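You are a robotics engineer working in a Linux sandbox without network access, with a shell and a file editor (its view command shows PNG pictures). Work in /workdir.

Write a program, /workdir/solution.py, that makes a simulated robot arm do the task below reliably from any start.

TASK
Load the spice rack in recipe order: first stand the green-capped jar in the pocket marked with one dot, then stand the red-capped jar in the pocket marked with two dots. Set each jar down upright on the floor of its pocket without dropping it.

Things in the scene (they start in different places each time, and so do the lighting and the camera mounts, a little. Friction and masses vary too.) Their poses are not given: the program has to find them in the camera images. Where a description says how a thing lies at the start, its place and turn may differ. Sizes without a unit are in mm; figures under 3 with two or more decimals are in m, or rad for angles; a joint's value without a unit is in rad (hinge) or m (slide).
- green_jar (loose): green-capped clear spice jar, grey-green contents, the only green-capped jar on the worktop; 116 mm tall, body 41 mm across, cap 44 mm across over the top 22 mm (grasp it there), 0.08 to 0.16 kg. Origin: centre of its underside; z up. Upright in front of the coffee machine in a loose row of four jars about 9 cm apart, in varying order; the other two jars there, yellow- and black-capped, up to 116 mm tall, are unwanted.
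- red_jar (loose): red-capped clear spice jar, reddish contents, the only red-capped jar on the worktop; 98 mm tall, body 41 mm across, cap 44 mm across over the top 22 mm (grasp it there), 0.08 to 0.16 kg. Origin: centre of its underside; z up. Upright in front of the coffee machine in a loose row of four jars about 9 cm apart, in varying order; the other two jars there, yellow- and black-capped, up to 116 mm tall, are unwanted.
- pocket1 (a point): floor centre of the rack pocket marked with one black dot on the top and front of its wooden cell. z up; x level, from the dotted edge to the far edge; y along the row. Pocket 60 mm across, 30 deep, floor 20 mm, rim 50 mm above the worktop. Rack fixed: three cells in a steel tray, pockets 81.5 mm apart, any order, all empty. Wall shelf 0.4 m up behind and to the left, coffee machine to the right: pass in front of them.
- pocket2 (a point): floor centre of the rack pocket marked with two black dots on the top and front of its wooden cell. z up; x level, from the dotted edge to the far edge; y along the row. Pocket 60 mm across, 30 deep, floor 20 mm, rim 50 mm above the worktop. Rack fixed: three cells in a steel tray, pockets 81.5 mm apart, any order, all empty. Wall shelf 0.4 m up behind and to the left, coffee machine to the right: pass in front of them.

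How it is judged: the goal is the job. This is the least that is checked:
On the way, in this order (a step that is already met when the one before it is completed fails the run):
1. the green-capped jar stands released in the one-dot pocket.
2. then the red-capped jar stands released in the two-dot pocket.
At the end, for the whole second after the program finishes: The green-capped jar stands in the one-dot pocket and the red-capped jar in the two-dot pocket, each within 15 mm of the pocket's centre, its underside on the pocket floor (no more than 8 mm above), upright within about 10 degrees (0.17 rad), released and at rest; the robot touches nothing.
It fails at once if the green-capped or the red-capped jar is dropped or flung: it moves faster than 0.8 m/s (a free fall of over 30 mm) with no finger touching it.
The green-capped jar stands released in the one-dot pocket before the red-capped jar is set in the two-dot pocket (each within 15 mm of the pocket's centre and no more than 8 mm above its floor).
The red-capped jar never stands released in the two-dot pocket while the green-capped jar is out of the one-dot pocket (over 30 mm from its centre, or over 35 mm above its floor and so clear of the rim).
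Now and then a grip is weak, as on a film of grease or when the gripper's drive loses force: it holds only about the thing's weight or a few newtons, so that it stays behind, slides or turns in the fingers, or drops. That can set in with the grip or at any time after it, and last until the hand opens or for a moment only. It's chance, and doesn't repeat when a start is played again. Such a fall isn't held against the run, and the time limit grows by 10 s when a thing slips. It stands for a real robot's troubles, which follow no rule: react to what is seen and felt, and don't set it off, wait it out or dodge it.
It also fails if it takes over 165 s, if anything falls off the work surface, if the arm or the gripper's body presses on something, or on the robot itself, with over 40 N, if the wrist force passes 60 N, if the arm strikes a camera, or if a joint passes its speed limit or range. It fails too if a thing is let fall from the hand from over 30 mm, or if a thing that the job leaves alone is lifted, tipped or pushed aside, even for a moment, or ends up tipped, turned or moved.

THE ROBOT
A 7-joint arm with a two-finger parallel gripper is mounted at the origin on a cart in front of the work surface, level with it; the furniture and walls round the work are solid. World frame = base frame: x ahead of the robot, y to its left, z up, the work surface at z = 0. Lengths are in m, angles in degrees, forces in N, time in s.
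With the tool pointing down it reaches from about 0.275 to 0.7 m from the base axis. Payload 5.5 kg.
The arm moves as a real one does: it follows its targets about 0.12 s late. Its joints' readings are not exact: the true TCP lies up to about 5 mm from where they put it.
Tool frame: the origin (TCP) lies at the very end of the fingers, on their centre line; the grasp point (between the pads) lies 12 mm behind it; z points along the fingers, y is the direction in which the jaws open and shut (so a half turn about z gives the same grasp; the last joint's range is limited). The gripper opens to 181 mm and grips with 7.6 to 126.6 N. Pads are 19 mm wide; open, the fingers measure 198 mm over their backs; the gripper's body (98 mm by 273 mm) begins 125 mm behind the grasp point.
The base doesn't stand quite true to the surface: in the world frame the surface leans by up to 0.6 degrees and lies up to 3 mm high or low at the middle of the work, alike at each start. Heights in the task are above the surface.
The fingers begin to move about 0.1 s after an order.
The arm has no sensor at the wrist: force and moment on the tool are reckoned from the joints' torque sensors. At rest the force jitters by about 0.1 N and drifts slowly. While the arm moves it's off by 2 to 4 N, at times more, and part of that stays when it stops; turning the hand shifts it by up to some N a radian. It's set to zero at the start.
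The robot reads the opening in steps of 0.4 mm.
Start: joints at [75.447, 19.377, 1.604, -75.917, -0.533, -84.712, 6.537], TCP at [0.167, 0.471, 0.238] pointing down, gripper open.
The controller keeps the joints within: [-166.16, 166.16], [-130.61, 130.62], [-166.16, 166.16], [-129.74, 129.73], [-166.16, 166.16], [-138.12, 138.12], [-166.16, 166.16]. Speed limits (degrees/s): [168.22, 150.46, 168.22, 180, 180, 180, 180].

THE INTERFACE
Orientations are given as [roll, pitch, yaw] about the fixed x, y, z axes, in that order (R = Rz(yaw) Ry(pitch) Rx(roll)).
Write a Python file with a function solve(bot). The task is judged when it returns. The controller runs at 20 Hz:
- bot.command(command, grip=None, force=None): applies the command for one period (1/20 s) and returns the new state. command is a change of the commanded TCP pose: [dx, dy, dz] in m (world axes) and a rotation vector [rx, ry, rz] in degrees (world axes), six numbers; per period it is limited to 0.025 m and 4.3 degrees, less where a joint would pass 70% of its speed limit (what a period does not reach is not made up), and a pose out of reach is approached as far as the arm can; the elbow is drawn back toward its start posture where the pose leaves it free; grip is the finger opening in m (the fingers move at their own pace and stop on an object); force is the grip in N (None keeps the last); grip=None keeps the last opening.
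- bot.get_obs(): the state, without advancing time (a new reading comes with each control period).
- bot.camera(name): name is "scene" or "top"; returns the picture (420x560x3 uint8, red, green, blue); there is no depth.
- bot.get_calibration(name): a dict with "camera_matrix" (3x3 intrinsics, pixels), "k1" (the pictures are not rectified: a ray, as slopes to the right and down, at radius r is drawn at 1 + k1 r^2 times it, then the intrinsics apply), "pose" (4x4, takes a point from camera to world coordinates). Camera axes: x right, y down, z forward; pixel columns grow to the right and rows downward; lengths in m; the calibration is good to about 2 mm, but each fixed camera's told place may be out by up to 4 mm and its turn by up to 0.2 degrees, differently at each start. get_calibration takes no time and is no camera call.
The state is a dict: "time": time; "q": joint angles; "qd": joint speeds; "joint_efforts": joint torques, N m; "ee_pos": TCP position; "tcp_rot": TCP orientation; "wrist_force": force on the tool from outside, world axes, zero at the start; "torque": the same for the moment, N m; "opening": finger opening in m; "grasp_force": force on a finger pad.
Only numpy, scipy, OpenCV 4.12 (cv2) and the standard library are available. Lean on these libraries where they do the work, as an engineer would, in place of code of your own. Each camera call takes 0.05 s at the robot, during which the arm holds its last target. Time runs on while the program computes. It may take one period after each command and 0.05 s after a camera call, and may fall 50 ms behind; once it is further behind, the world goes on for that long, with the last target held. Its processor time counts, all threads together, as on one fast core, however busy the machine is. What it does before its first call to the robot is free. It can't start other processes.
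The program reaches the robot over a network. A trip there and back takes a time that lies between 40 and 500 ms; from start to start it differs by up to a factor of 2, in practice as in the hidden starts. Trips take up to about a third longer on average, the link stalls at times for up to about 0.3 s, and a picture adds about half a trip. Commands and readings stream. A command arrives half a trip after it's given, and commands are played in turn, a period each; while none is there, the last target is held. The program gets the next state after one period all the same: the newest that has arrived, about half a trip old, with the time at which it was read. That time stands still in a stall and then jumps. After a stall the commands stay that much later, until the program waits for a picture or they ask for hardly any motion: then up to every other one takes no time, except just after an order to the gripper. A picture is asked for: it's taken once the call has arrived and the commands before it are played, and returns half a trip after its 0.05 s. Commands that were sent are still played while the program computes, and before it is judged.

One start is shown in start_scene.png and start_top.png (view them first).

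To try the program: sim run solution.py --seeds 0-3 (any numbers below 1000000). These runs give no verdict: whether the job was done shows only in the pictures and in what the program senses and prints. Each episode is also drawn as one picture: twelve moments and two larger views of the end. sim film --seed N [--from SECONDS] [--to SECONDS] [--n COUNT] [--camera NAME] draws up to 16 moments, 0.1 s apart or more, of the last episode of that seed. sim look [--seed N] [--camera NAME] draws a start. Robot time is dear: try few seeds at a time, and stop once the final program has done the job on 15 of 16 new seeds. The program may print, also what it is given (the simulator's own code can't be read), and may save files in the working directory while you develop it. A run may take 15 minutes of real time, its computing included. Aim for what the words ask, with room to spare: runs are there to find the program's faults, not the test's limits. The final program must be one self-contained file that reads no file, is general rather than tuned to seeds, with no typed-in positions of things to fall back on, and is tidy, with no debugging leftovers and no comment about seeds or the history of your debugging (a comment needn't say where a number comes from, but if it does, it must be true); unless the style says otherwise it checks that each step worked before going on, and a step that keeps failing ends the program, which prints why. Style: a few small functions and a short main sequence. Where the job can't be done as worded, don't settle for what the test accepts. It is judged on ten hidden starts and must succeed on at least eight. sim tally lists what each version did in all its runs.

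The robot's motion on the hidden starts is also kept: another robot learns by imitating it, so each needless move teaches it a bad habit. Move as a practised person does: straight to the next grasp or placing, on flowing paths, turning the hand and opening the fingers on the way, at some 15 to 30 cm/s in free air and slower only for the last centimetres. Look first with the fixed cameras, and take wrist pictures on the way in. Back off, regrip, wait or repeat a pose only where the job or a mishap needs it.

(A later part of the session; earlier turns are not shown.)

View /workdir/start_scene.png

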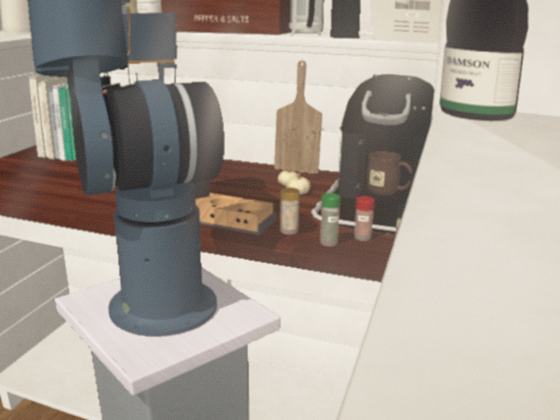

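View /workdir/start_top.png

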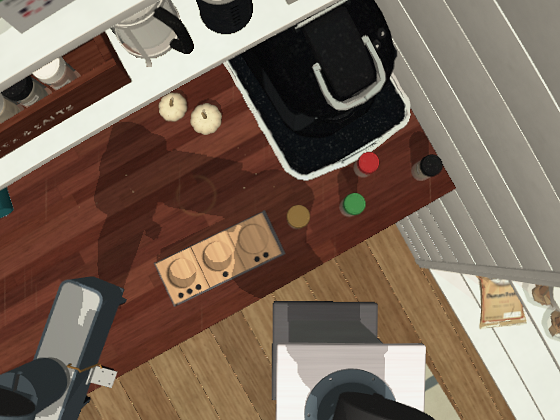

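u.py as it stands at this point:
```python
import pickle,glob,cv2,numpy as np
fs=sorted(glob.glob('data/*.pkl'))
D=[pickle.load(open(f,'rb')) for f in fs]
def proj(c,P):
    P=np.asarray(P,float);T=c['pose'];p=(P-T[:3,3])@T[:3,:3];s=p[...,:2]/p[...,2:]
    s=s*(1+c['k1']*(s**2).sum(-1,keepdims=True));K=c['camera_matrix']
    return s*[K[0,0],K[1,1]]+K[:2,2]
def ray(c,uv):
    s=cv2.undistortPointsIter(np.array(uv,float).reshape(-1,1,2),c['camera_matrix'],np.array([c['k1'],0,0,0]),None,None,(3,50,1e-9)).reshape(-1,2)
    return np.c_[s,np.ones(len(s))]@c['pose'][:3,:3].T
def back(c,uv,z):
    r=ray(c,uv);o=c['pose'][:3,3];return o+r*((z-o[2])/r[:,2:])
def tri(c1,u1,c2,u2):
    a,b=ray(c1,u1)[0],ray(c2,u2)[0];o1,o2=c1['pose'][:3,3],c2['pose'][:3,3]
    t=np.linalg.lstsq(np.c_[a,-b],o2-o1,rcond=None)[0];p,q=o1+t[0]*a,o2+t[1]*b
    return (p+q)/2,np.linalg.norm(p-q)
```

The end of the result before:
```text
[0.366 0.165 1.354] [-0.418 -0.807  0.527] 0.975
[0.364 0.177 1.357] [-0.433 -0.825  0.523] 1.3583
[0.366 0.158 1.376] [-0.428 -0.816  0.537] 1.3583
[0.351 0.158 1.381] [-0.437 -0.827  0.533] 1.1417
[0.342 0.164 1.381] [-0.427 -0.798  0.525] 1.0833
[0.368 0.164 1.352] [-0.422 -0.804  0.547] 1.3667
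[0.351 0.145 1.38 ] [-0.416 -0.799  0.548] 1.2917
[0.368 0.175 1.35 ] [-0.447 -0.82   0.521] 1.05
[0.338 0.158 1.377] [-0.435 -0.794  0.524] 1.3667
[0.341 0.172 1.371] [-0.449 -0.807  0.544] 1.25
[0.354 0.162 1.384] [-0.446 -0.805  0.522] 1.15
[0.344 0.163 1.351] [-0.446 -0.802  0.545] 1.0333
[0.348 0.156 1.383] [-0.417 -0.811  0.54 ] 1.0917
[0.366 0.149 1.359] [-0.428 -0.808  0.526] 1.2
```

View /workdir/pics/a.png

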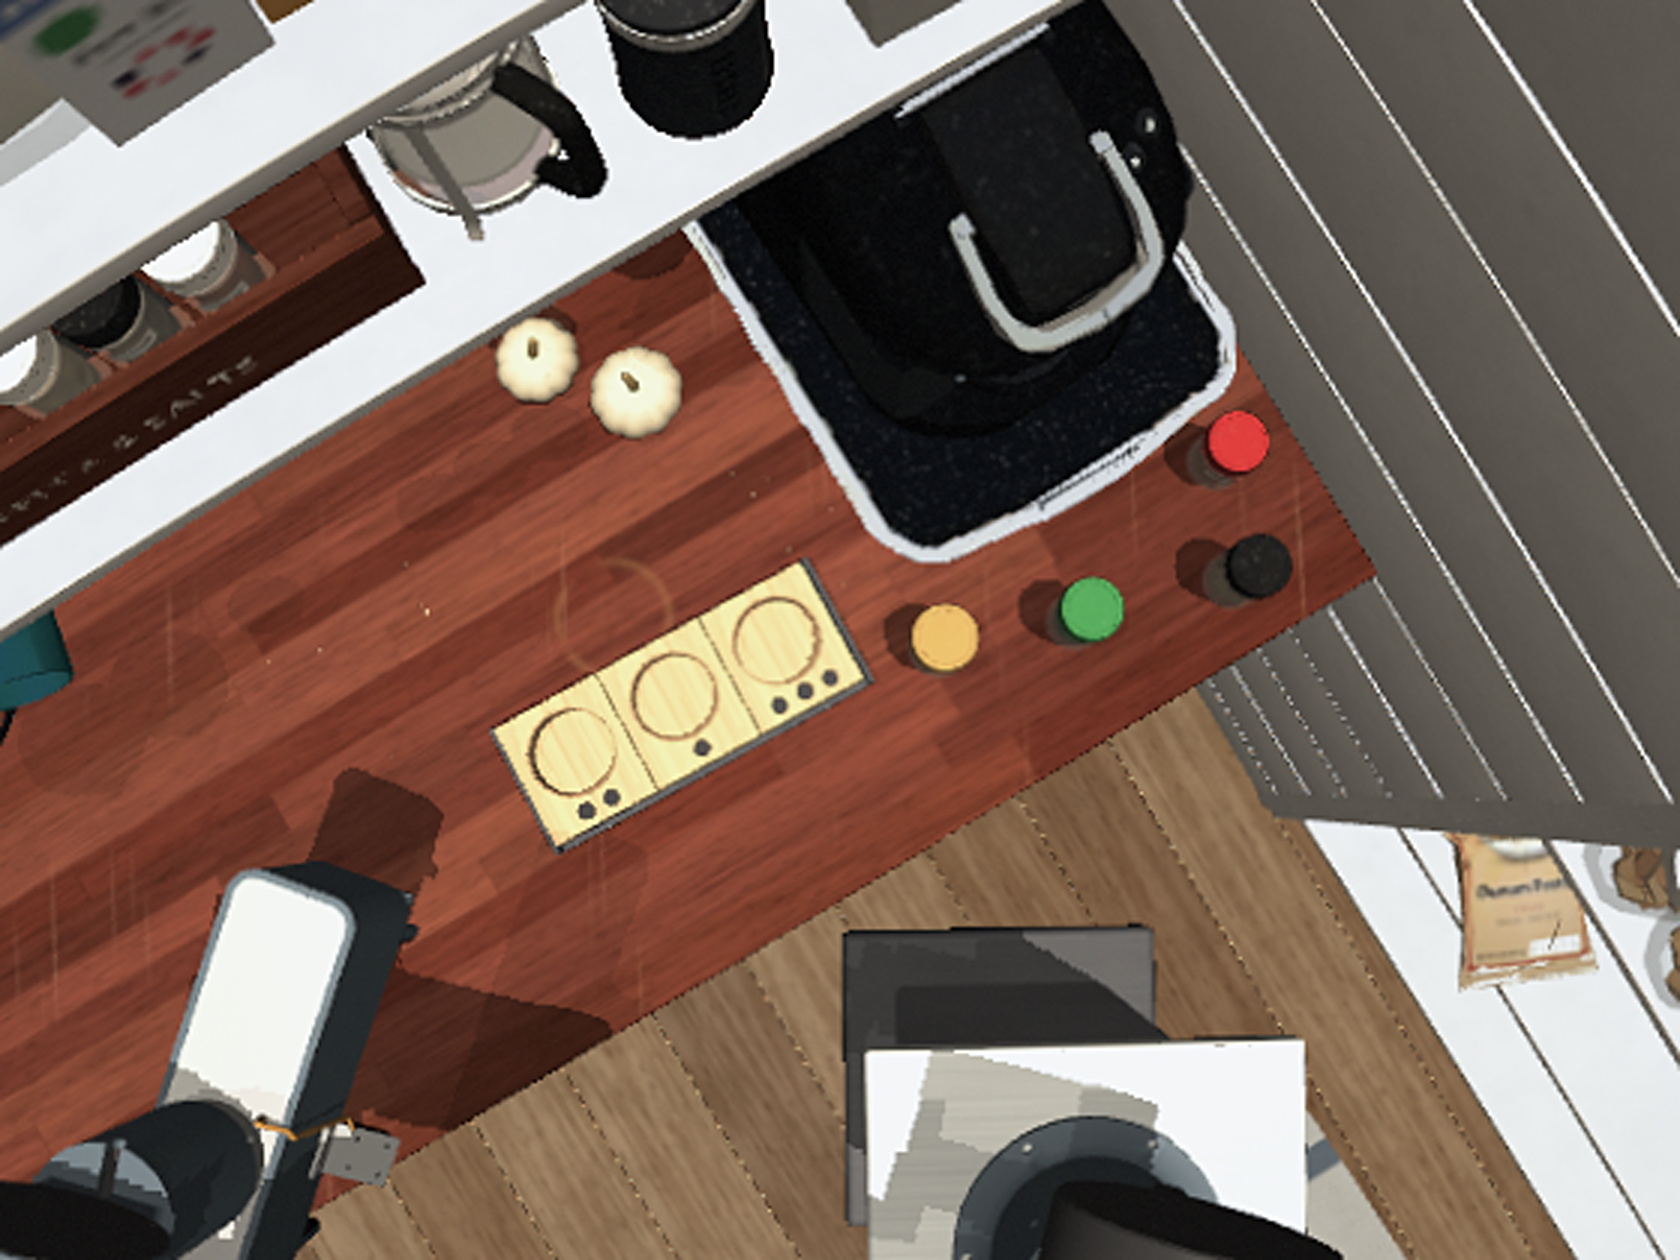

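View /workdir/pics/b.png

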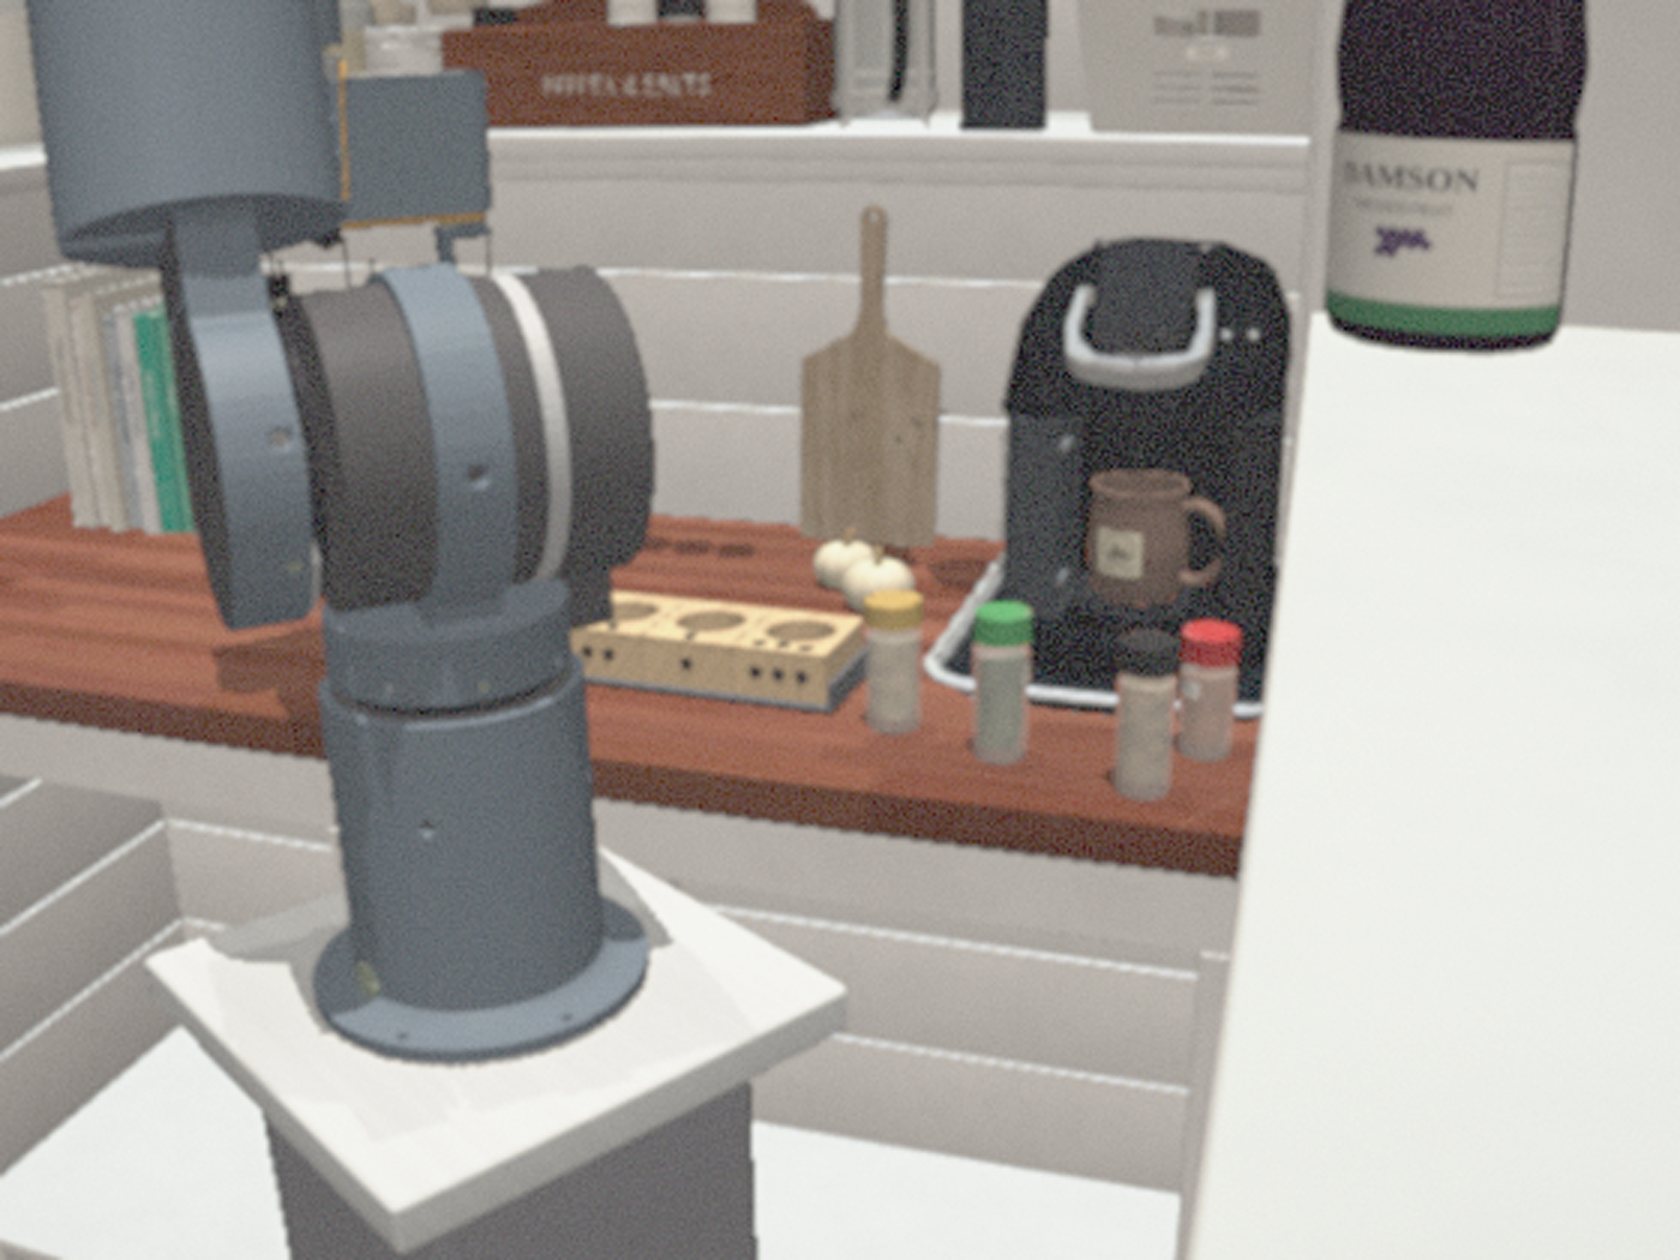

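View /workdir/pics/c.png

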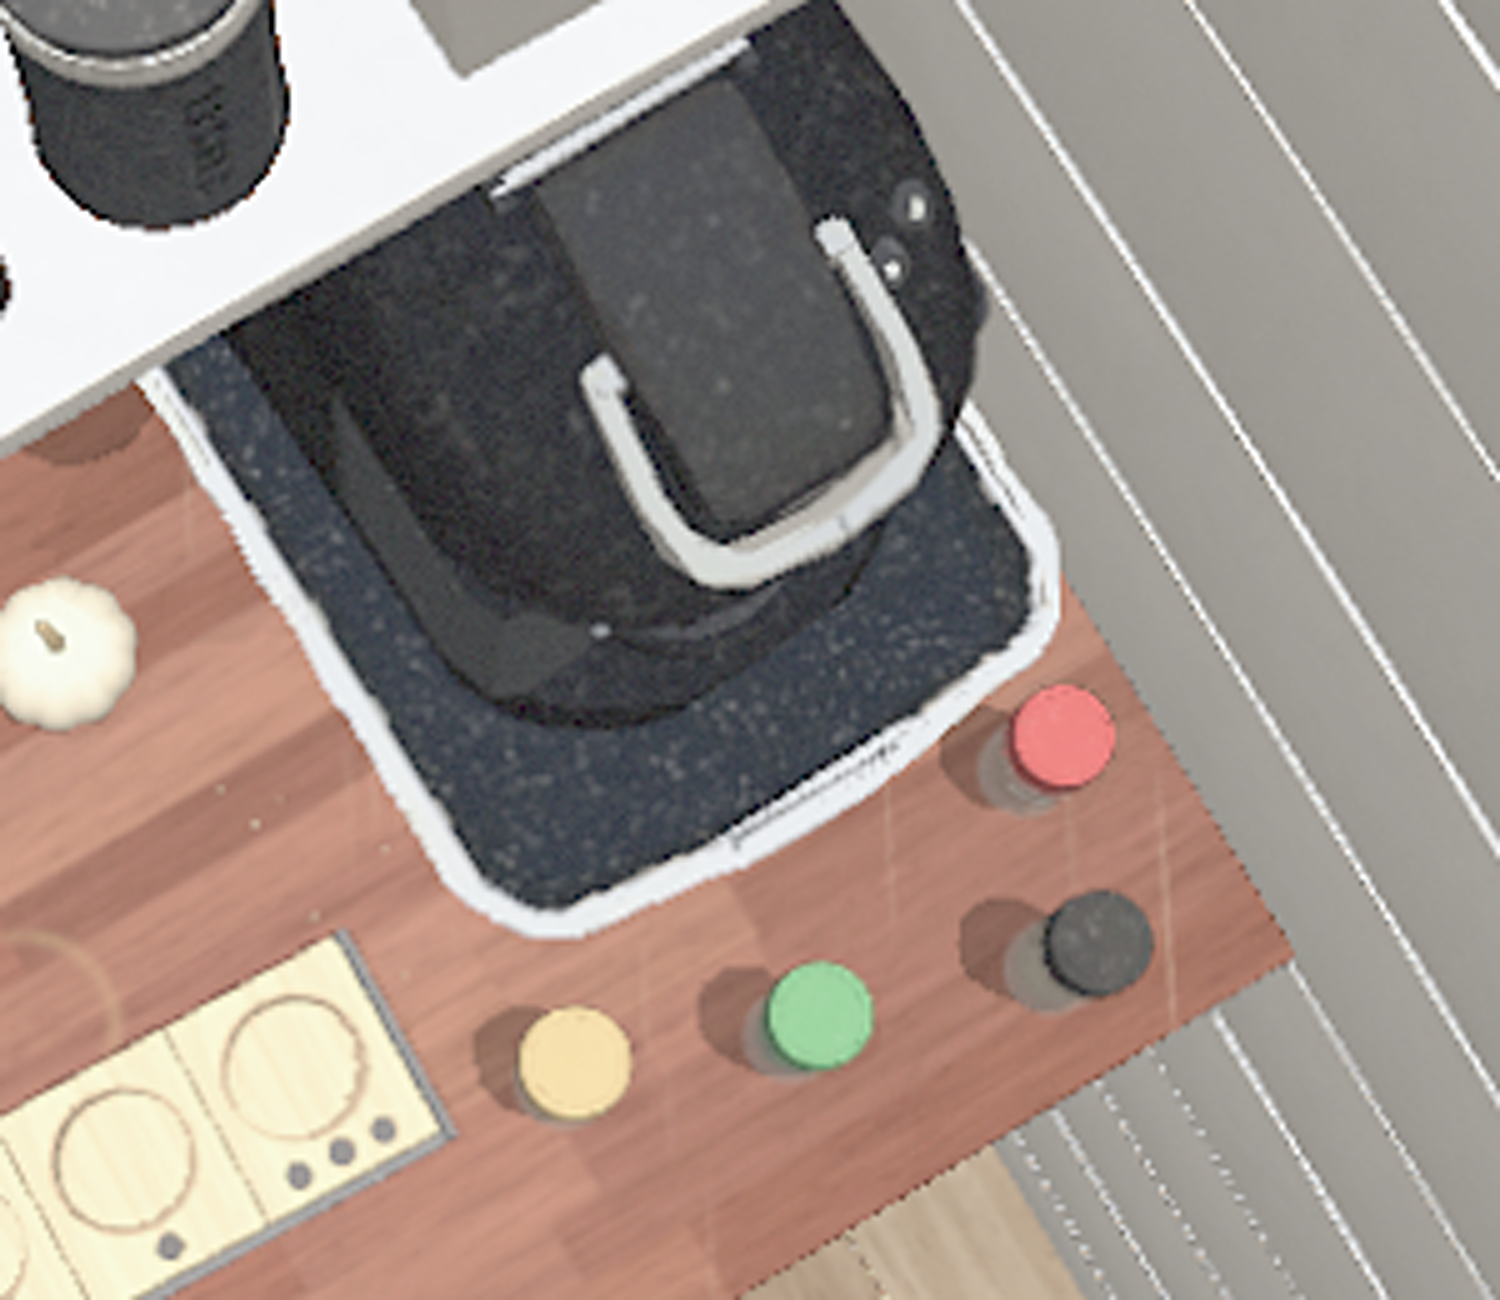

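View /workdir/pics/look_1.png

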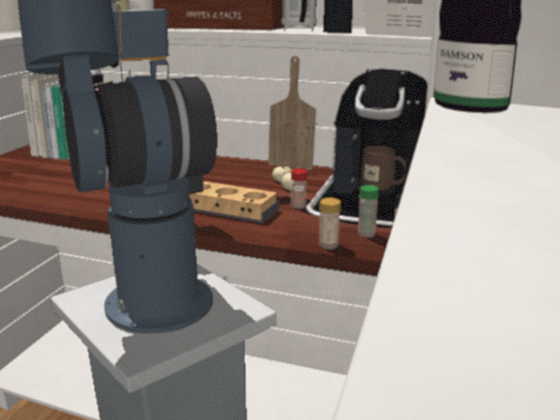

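```bash
cd /workdir; python3 - <<'E'
from u import *
np.set_printoptions(precision=3,suppress=True)
d=D[4];ct,cs=d['top'][1],d['scene'][1]
f=lambda p:(np.array(p)+.5)/3-.5
A=back(ct,f([[1375,577],[1240,350],[660,1012],[320,1200]]),0);print(A)
e=A[3]-A[0];print(np.degrees(np.arctan2(e[1],e[0])));e=A[1]-A[0];print(np.degrees(np.arctan2(e[1],e[0])))
a=np.radians(29);R=np.array([[np.cos(a),-np.sin(a),0],[np.sin(a),np.cos(a),0],[0,0,1]])
print('room',A@R)
for n,p,q in[('handleL',(962,225),(1085,292)),('handleR',(1102,140),(1207,296)),('hfront',(1105,318),(1140,375)),('btn',(1150,125),(1254,333)),('red',(1238,441),(1211,628)),('green',(1092,608),(1003,609)),('yel',(945,637),(893,598)),('blk',(1259,566),(1146,640)),('spot',(961,378),(1066,442)),('pump',(627,380),(878,550)),('box',(424,282),(785,124)),('dot',(702,747),(697,640))]:
    P,e=tri(ct,f(p),cs,f(q));print(n,P,P@R,round(e,4))
print('shelf',back(ct,f([[0,635],[700,218],[1050,12]]),.4)@R)
print('tray',back(ct,f([[930,560],[1230,370],[690,225],[1090,490]]),.02)@R)
print('wall edge')
for uv in [(1265,805),(1680,845),(1200,690)]:
    r=ray(ct,f(uv))[0]@R;o=ct['pose'][:3,3]@R;w=(A[0]@R)[1]
    print(o+r*(w-o[1])/r[1])
for d in D:
    im,c=d['top'];h=cv2.cvtColor(im,cv2.COLOR_RGB2HSV);i=im.astype(float)+1
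    out=[]
    for m,z in(((i[...,1]>1.4*i[...,0])&(i[...,1]>1.3*i[...,2])&(i[...,1]>50),.116),((i[...,0]>3*i[...,1])&(i[...,0]>100)&(i[...,2]>.9*i[...,1]),.098)):
        m[:100]=0
        n,l,s,ce=cv2.connectedComponentsWithStats(m.astype('uint8'));k=1+s[1:,4].argmax()
        P=back(c,ce[k],z)[0];out+=[P[:2],(P@R)[:2],s[k,4]]
    print(*out)
E
```

```text
[[ 0.483 -0.219  0.   ]
 [ 0.653 -0.125  0.   ]
 [ 0.18   0.307  0.   ]
 [ 0.043  0.559  0.   ]]
119.5149512485167
28.942642781477574
room [[ 0.316 -0.426  0.   ]
 [ 0.51  -0.426  0.   ]
 [ 0.306  0.181  0.   ]
 [ 0.308  0.468  0.   ]]
handleL [0.655 0.099 0.317] [ 0.62  -0.231  0.317] 0.0031
handleR [0.705 0.016 0.317] [ 0.625 -0.328  0.317] 0.0003
hfront [0.613 0.01  0.266] [ 0.541 -0.288  0.266] 0.0017
btn [ 0.725 -0.018  0.289] [ 0.625 -0.367  0.289] 0.0007
red [ 0.568 -0.101  0.098] [ 0.448 -0.364  0.098] 0.0015
green [0.454 0.004 0.115] [ 0.4   -0.216  0.115] 0.0017
yel [0.437 0.102 0.104] [ 0.432 -0.122  0.104] 0.0004
blk [ 0.48  -0.109  0.113] [ 0.367 -0.328  0.113] 0.0006
spot [0.6   0.085 0.201] [ 0.566 -0.216  0.201] 0.0229
pump [0.626 0.319 0.055] [ 0.702 -0.025  0.055] 0.0003
box [0.589 0.381 0.445] [0.7   0.048 0.445] 0.0174
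dot [0.37  0.269 0.044] [0.454 0.056 0.044] 0.0043
shelf [[ 0.672  0.334  0.4  ]
 [ 0.674 -0.099  0.4  ]
 [ 0.681 -0.318  0.4  ]]
tray [[ 0.488 -0.147  0.02 ]
 [ 0.499 -0.406  0.02 ]
 [ 0.788 -0.12   0.02 ]
 [ 0.474 -0.272  0.02 ]]
wall edge
[ 0.112 -0.426 -0.87 ]
[ 0.098 -0.426  0.278]
[ 0.268 -0.426 -0.86 ]
[0.458 0.014] [ 0.407 -0.21 ] 375 [0.402 0.148] [ 0.423 -0.065] 352
[0.416 0.184] [ 0.453 -0.041] 376 [ 0.432 -0.037] [ 0.36  -0.241] 342
[ 0.513 -0.007] [ 0.445 -0.255] 372 [ 0.462 -0.097] [ 0.357 -0.309] 331
[ 0.537 -0.036] [ 0.452 -0.291] 377 [0.544 0.204] [ 0.575 -0.085] 342
[0.453 0.006] [ 0.399 -0.214] 347 [ 0.567 -0.1  ] [ 0.447 -0.363] 319
[ 0.45  -0.073] [ 0.358 -0.282] 384 [0.406 0.202] [ 0.453 -0.02 ] 351
[ 0.489 -0.004] [ 0.426 -0.241] 348 [ 0.512 -0.116] [ 0.391 -0.35 ] 314
[0.463 0.07 ] [ 0.439 -0.163] 379 [ 0.447 -0.072] [ 0.356 -0.279] 336
[ 0.53  -0.067] [ 0.431 -0.315] 352 [ 0.457 -0.005] [ 0.397 -0.226] 336
[0.491 0.212] [ 0.532 -0.052] 368 [ 0.492 -0.069] [ 0.397 -0.298] 325
[0.417 0.122] [ 0.424 -0.095] 347 [ 0.485 -0.085] [ 0.383 -0.31 ] 320
[ 0.484 -0.011] [ 0.418 -0.245] 379 [ 0.483 -0.09 ] [ 0.379 -0.313] 349
[0.509 0.002] [ 0.446 -0.245] 349 [0.466 0.069] [ 0.441 -0.166] 333
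[ 0.463 -0.092] [ 0.36  -0.305] 387 [0.446 0.006] [ 0.393 -0.211] 330
```

```bash
cd /workdir; cat > ex.py <<'E'
import numpy as np, pickle
from scipy.spatial.transform import Rotation as Ro
def solve(bot):
    log=[];pics=[]
    o=bot.get_obs();p=o['ee_pos'].copy();R=Ro.from_euler('xyz',o['tcp_rot'],degrees=True)
    def go(P,yaw,tilt,T,grip=None):
        nonlocal p,R
        R1=Ro.from_euler('ZYX',[yaw,tilt,180],degrees=True);p0,R0=p,R;w=(R1*R0.inv()).as_rotvec()
        n=int(T*20)
        for i in range(1,n+9):
            s=min(1,i/n);s=s*s*(3-2*s)
            pn=p0+s*(np.array(P)-p0);Rn=Ro.from_rotvec(w*s)*R0
            o=bot.command(np.r_[pn-p,(Rn*R.inv()).as_rotvec(degrees=True)],grip=grip);p,R=pn,Rn
            log.append((o,p,R.as_rotvec(),grip))
        pics.append((bot.camera('top'),bot.camera('scene'),bot.get_obs()))
    go([.25,.40,.2],70,-30,1.5,.07)
    go([.38,.15,.17],30,0,2)
    go([.38,.15,.17],-30,0,1.5,.044)
    go([.40,.15,.17],-60,30,1.5)
    go([.40,.15,.17],90,30,3,.07)
    go([.45,.15,.17],20,-25,2)
    pickle.dump((log,pics,bot.get_calibration('top'),bot.get_calibration('scene')),open('/workdir/ex.pkl','wb'))
E
sim run ex.py --seeds 0; ls pics
python3 - <<'E'
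import pickle,cv2,numpy as np
log,pics,*_=pickle.load(open('ex.pkl','rb'))
cv2.imwrite('pics/a.png',np.vstack([np.hstack([pics[i+j][k] for j in range(3)]) for i in(0,3) for k in (0,1)])[...,::-1])
for p in pics:print(p[2]['q'].round(1),p[2]['ee_pos'].round(4),p[2]['tcp_rot'].round(1),p[2]['wrist_force'].round(1))
E
```

View /workdir/pics/a.png

```text
seed 0: stopped at 16.23 s: the arm or the gripper's body pressed on something with over 40 N (arm wrist1 on french_press_c2) (16.23 s)
  peaks (forces smoothed over 0.04 s; joint_speed as a share of its limit): {'wrist_N': 1.58, 'joint_speed': 0.32}
seed 0 drawn, picture: /workdir/pics/film_15_0.png
1 run
a.png
all_scene.png
all_top.png
b.png
c.png
film_15_0.png
look_1.png
look_2.png
Traceback (most recent call last):
  File "<stdin>", line 2, in <module>
FileNotFoundError: [Errno 2] No such file or directory: 'ex.pkl'
```

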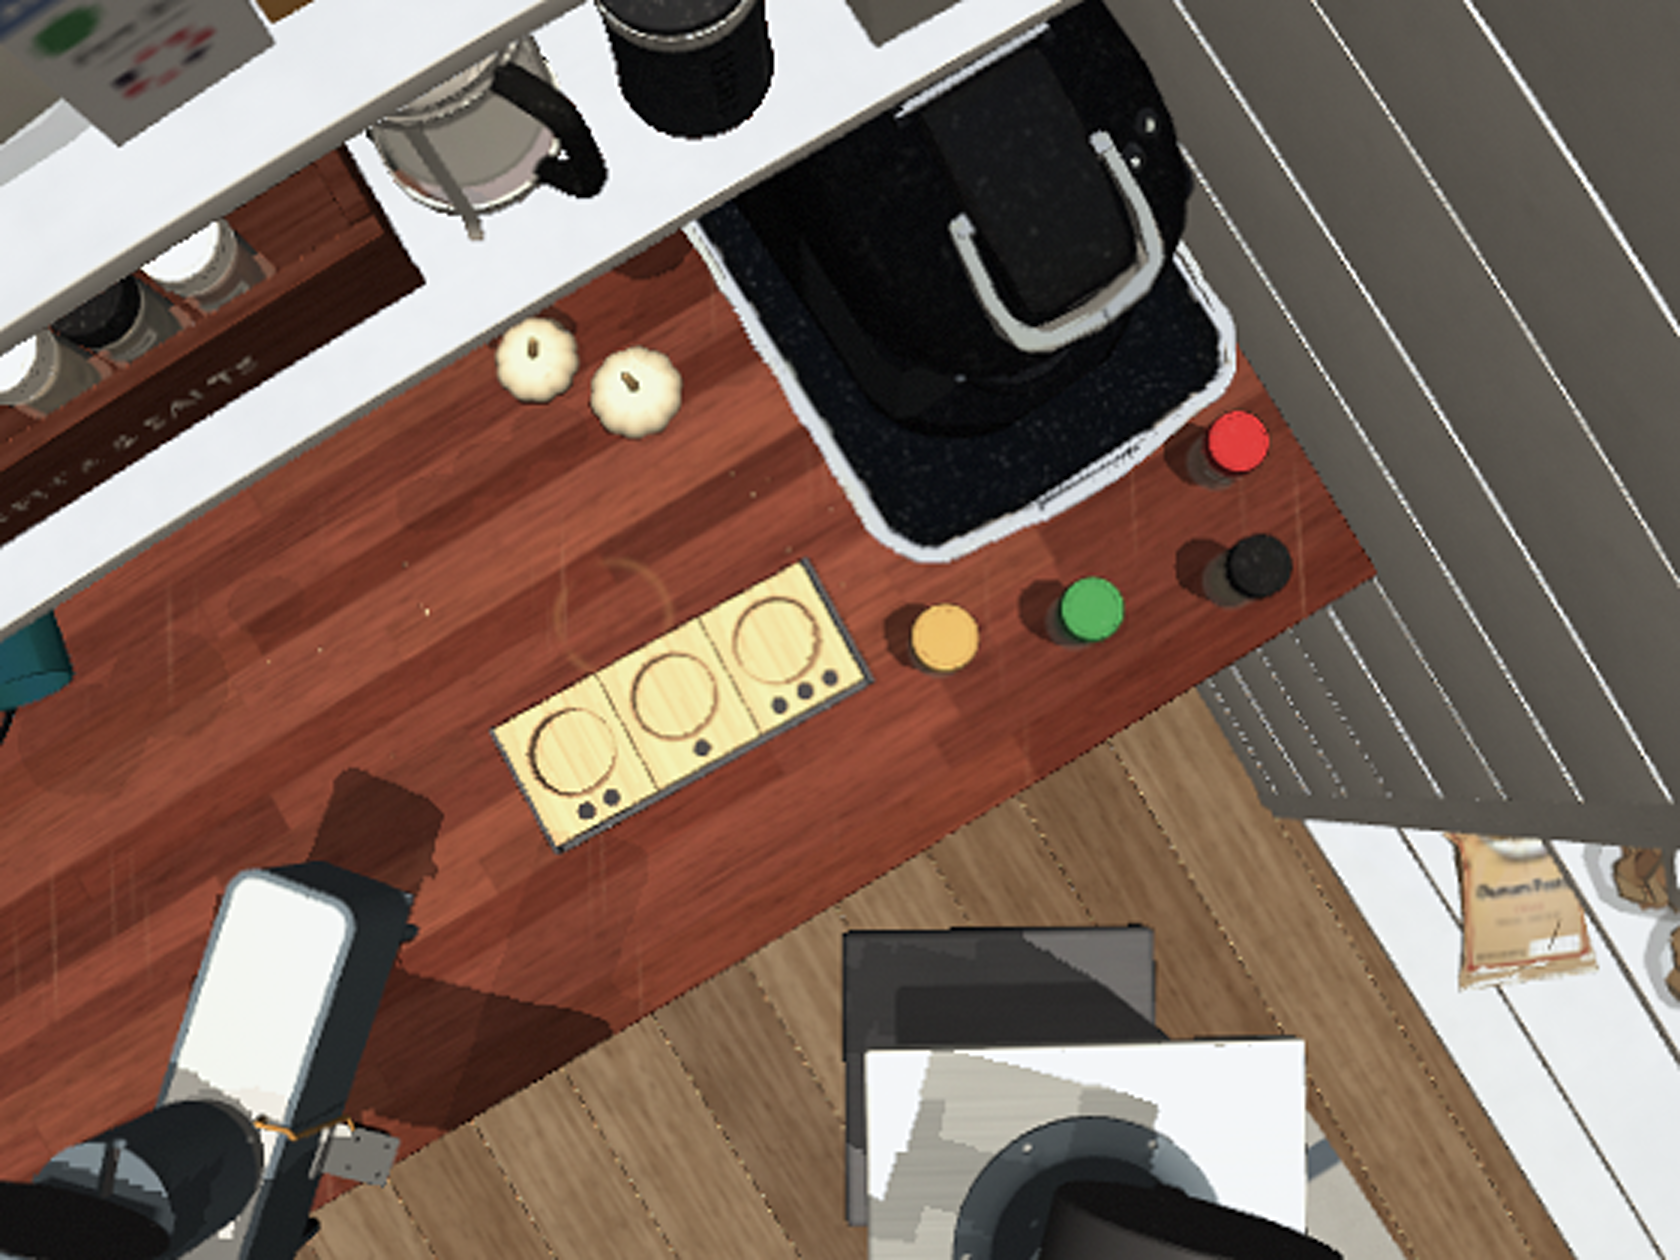

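View /workdir/pics/film_15_0.png

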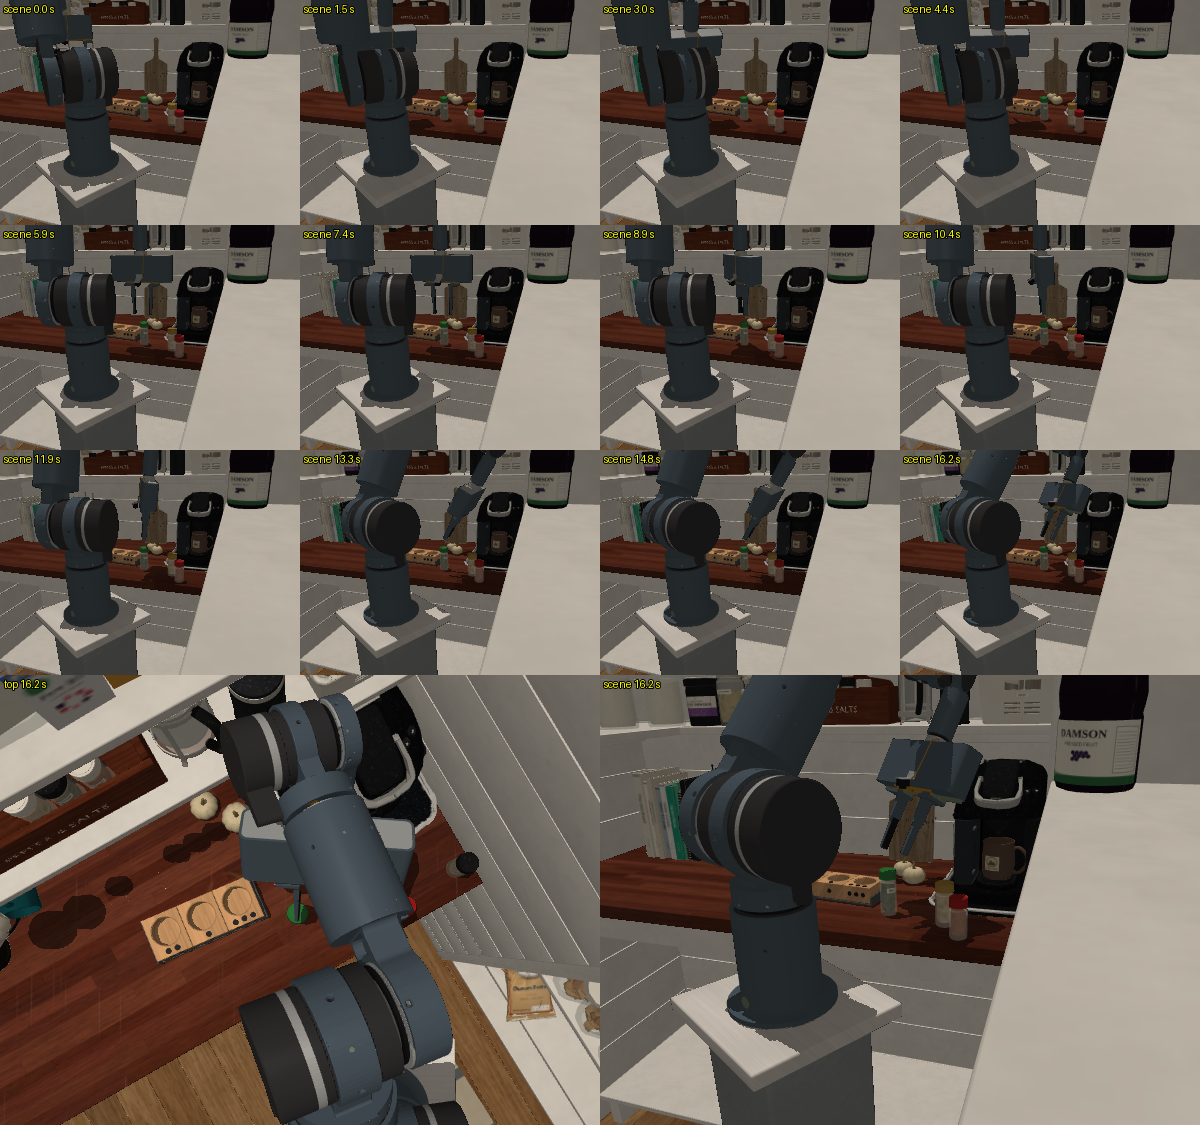

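```bash
cd /workdir; python3 - <<'E'
s=open('ex.py').read()
s=s[:s.index("    go([.25")]+"""        pickle.dump((log,pics,bot.get_calibration('top'),bot.get_calibration('scene')),open('/workdir/ex.pkl','wb'))
    go([.33,.35,.16],45,-25,1.5,.07)
    go([.42,.15,.16],30,0,2)
    go([.42,.10,.16],-45,0,1.5,.044)
    go([.48,.0,.16],-45,-35,2)
    go([.36,.28,.16],-30,-35,2,.07)
    go([.36,.28,.16],90,-30,3)
"""
open('ex.py','w').write(s)
E
sim run ex.py --seeds 0
python3 - <<'E'
import pickle,cv2,numpy as np
log,pics,*_=pickle.load(open('ex.pkl','rb'))
cv2.imwrite('pics/a.png',np.vstack([np.hstack([pics[i+j][k] for j in range(3)]) for i in(0,3) for k in (0,1)])[...,::-1])
for p in pics:print(p[2]['q'].round(1),p[2]['ee_pos'].round(4),p[2]['tcp_rot'].round(1),p[2]['wrist_force'].round(1))
E
```

View /workdir/pics/a.png

```text
seed 0: ran (25.45 s)
  peaks (forces smoothed over 0.04 s; joint_speed as a share of its limit): {'wrist_N': 1.79, 'joint_speed': 0.72}
seed 0 drawn, picture: /workdir/pics/film_16_0.png
1 run
[  76.4    1.3  -17.6 -121.1   -9.9  -33.6   21. ] [0.3302 0.3504 0.1608] [-180.   -25.1   45. ] [ 3.2 -0.2  1.2]
[ 37.4  19.2 -14.4 -91.1   5.  -70.2  -7.9] [0.4201 0.1503 0.1604] [-180.   -0.   30.] [ 4.4 -1.4 -1.1]
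[ 35.8  19.4 -20.1 -92.    6.9 -69.8  59.4] [0.4203 0.1003 0.1606] [-1.8e+02 -1.0e-01 -4.5e+01] [  4.7 -14.7   0.1]
[  63.8   18.1  -29.6 -119.   -37.4  -45.7  107.8] [ 0.4803 -0.      0.1605] [-180.   -35.1  -45. ] [  2.  -12.    4.8]
[  87.7   22.2  -12.9 -108.1  -32.3  -64.5  123.2] [0.3601 0.28   0.1605] [180.  -35.1 -30. ] [  4.4 -12.    3.3]
[ 139.4  -30.4  -77.1 -114.2  -23.4  -46.5  -15.1] [0.3579 0.2785 0.1569] [179.5 -29.7  84.3] [-2.8  0.4  3.7]
```

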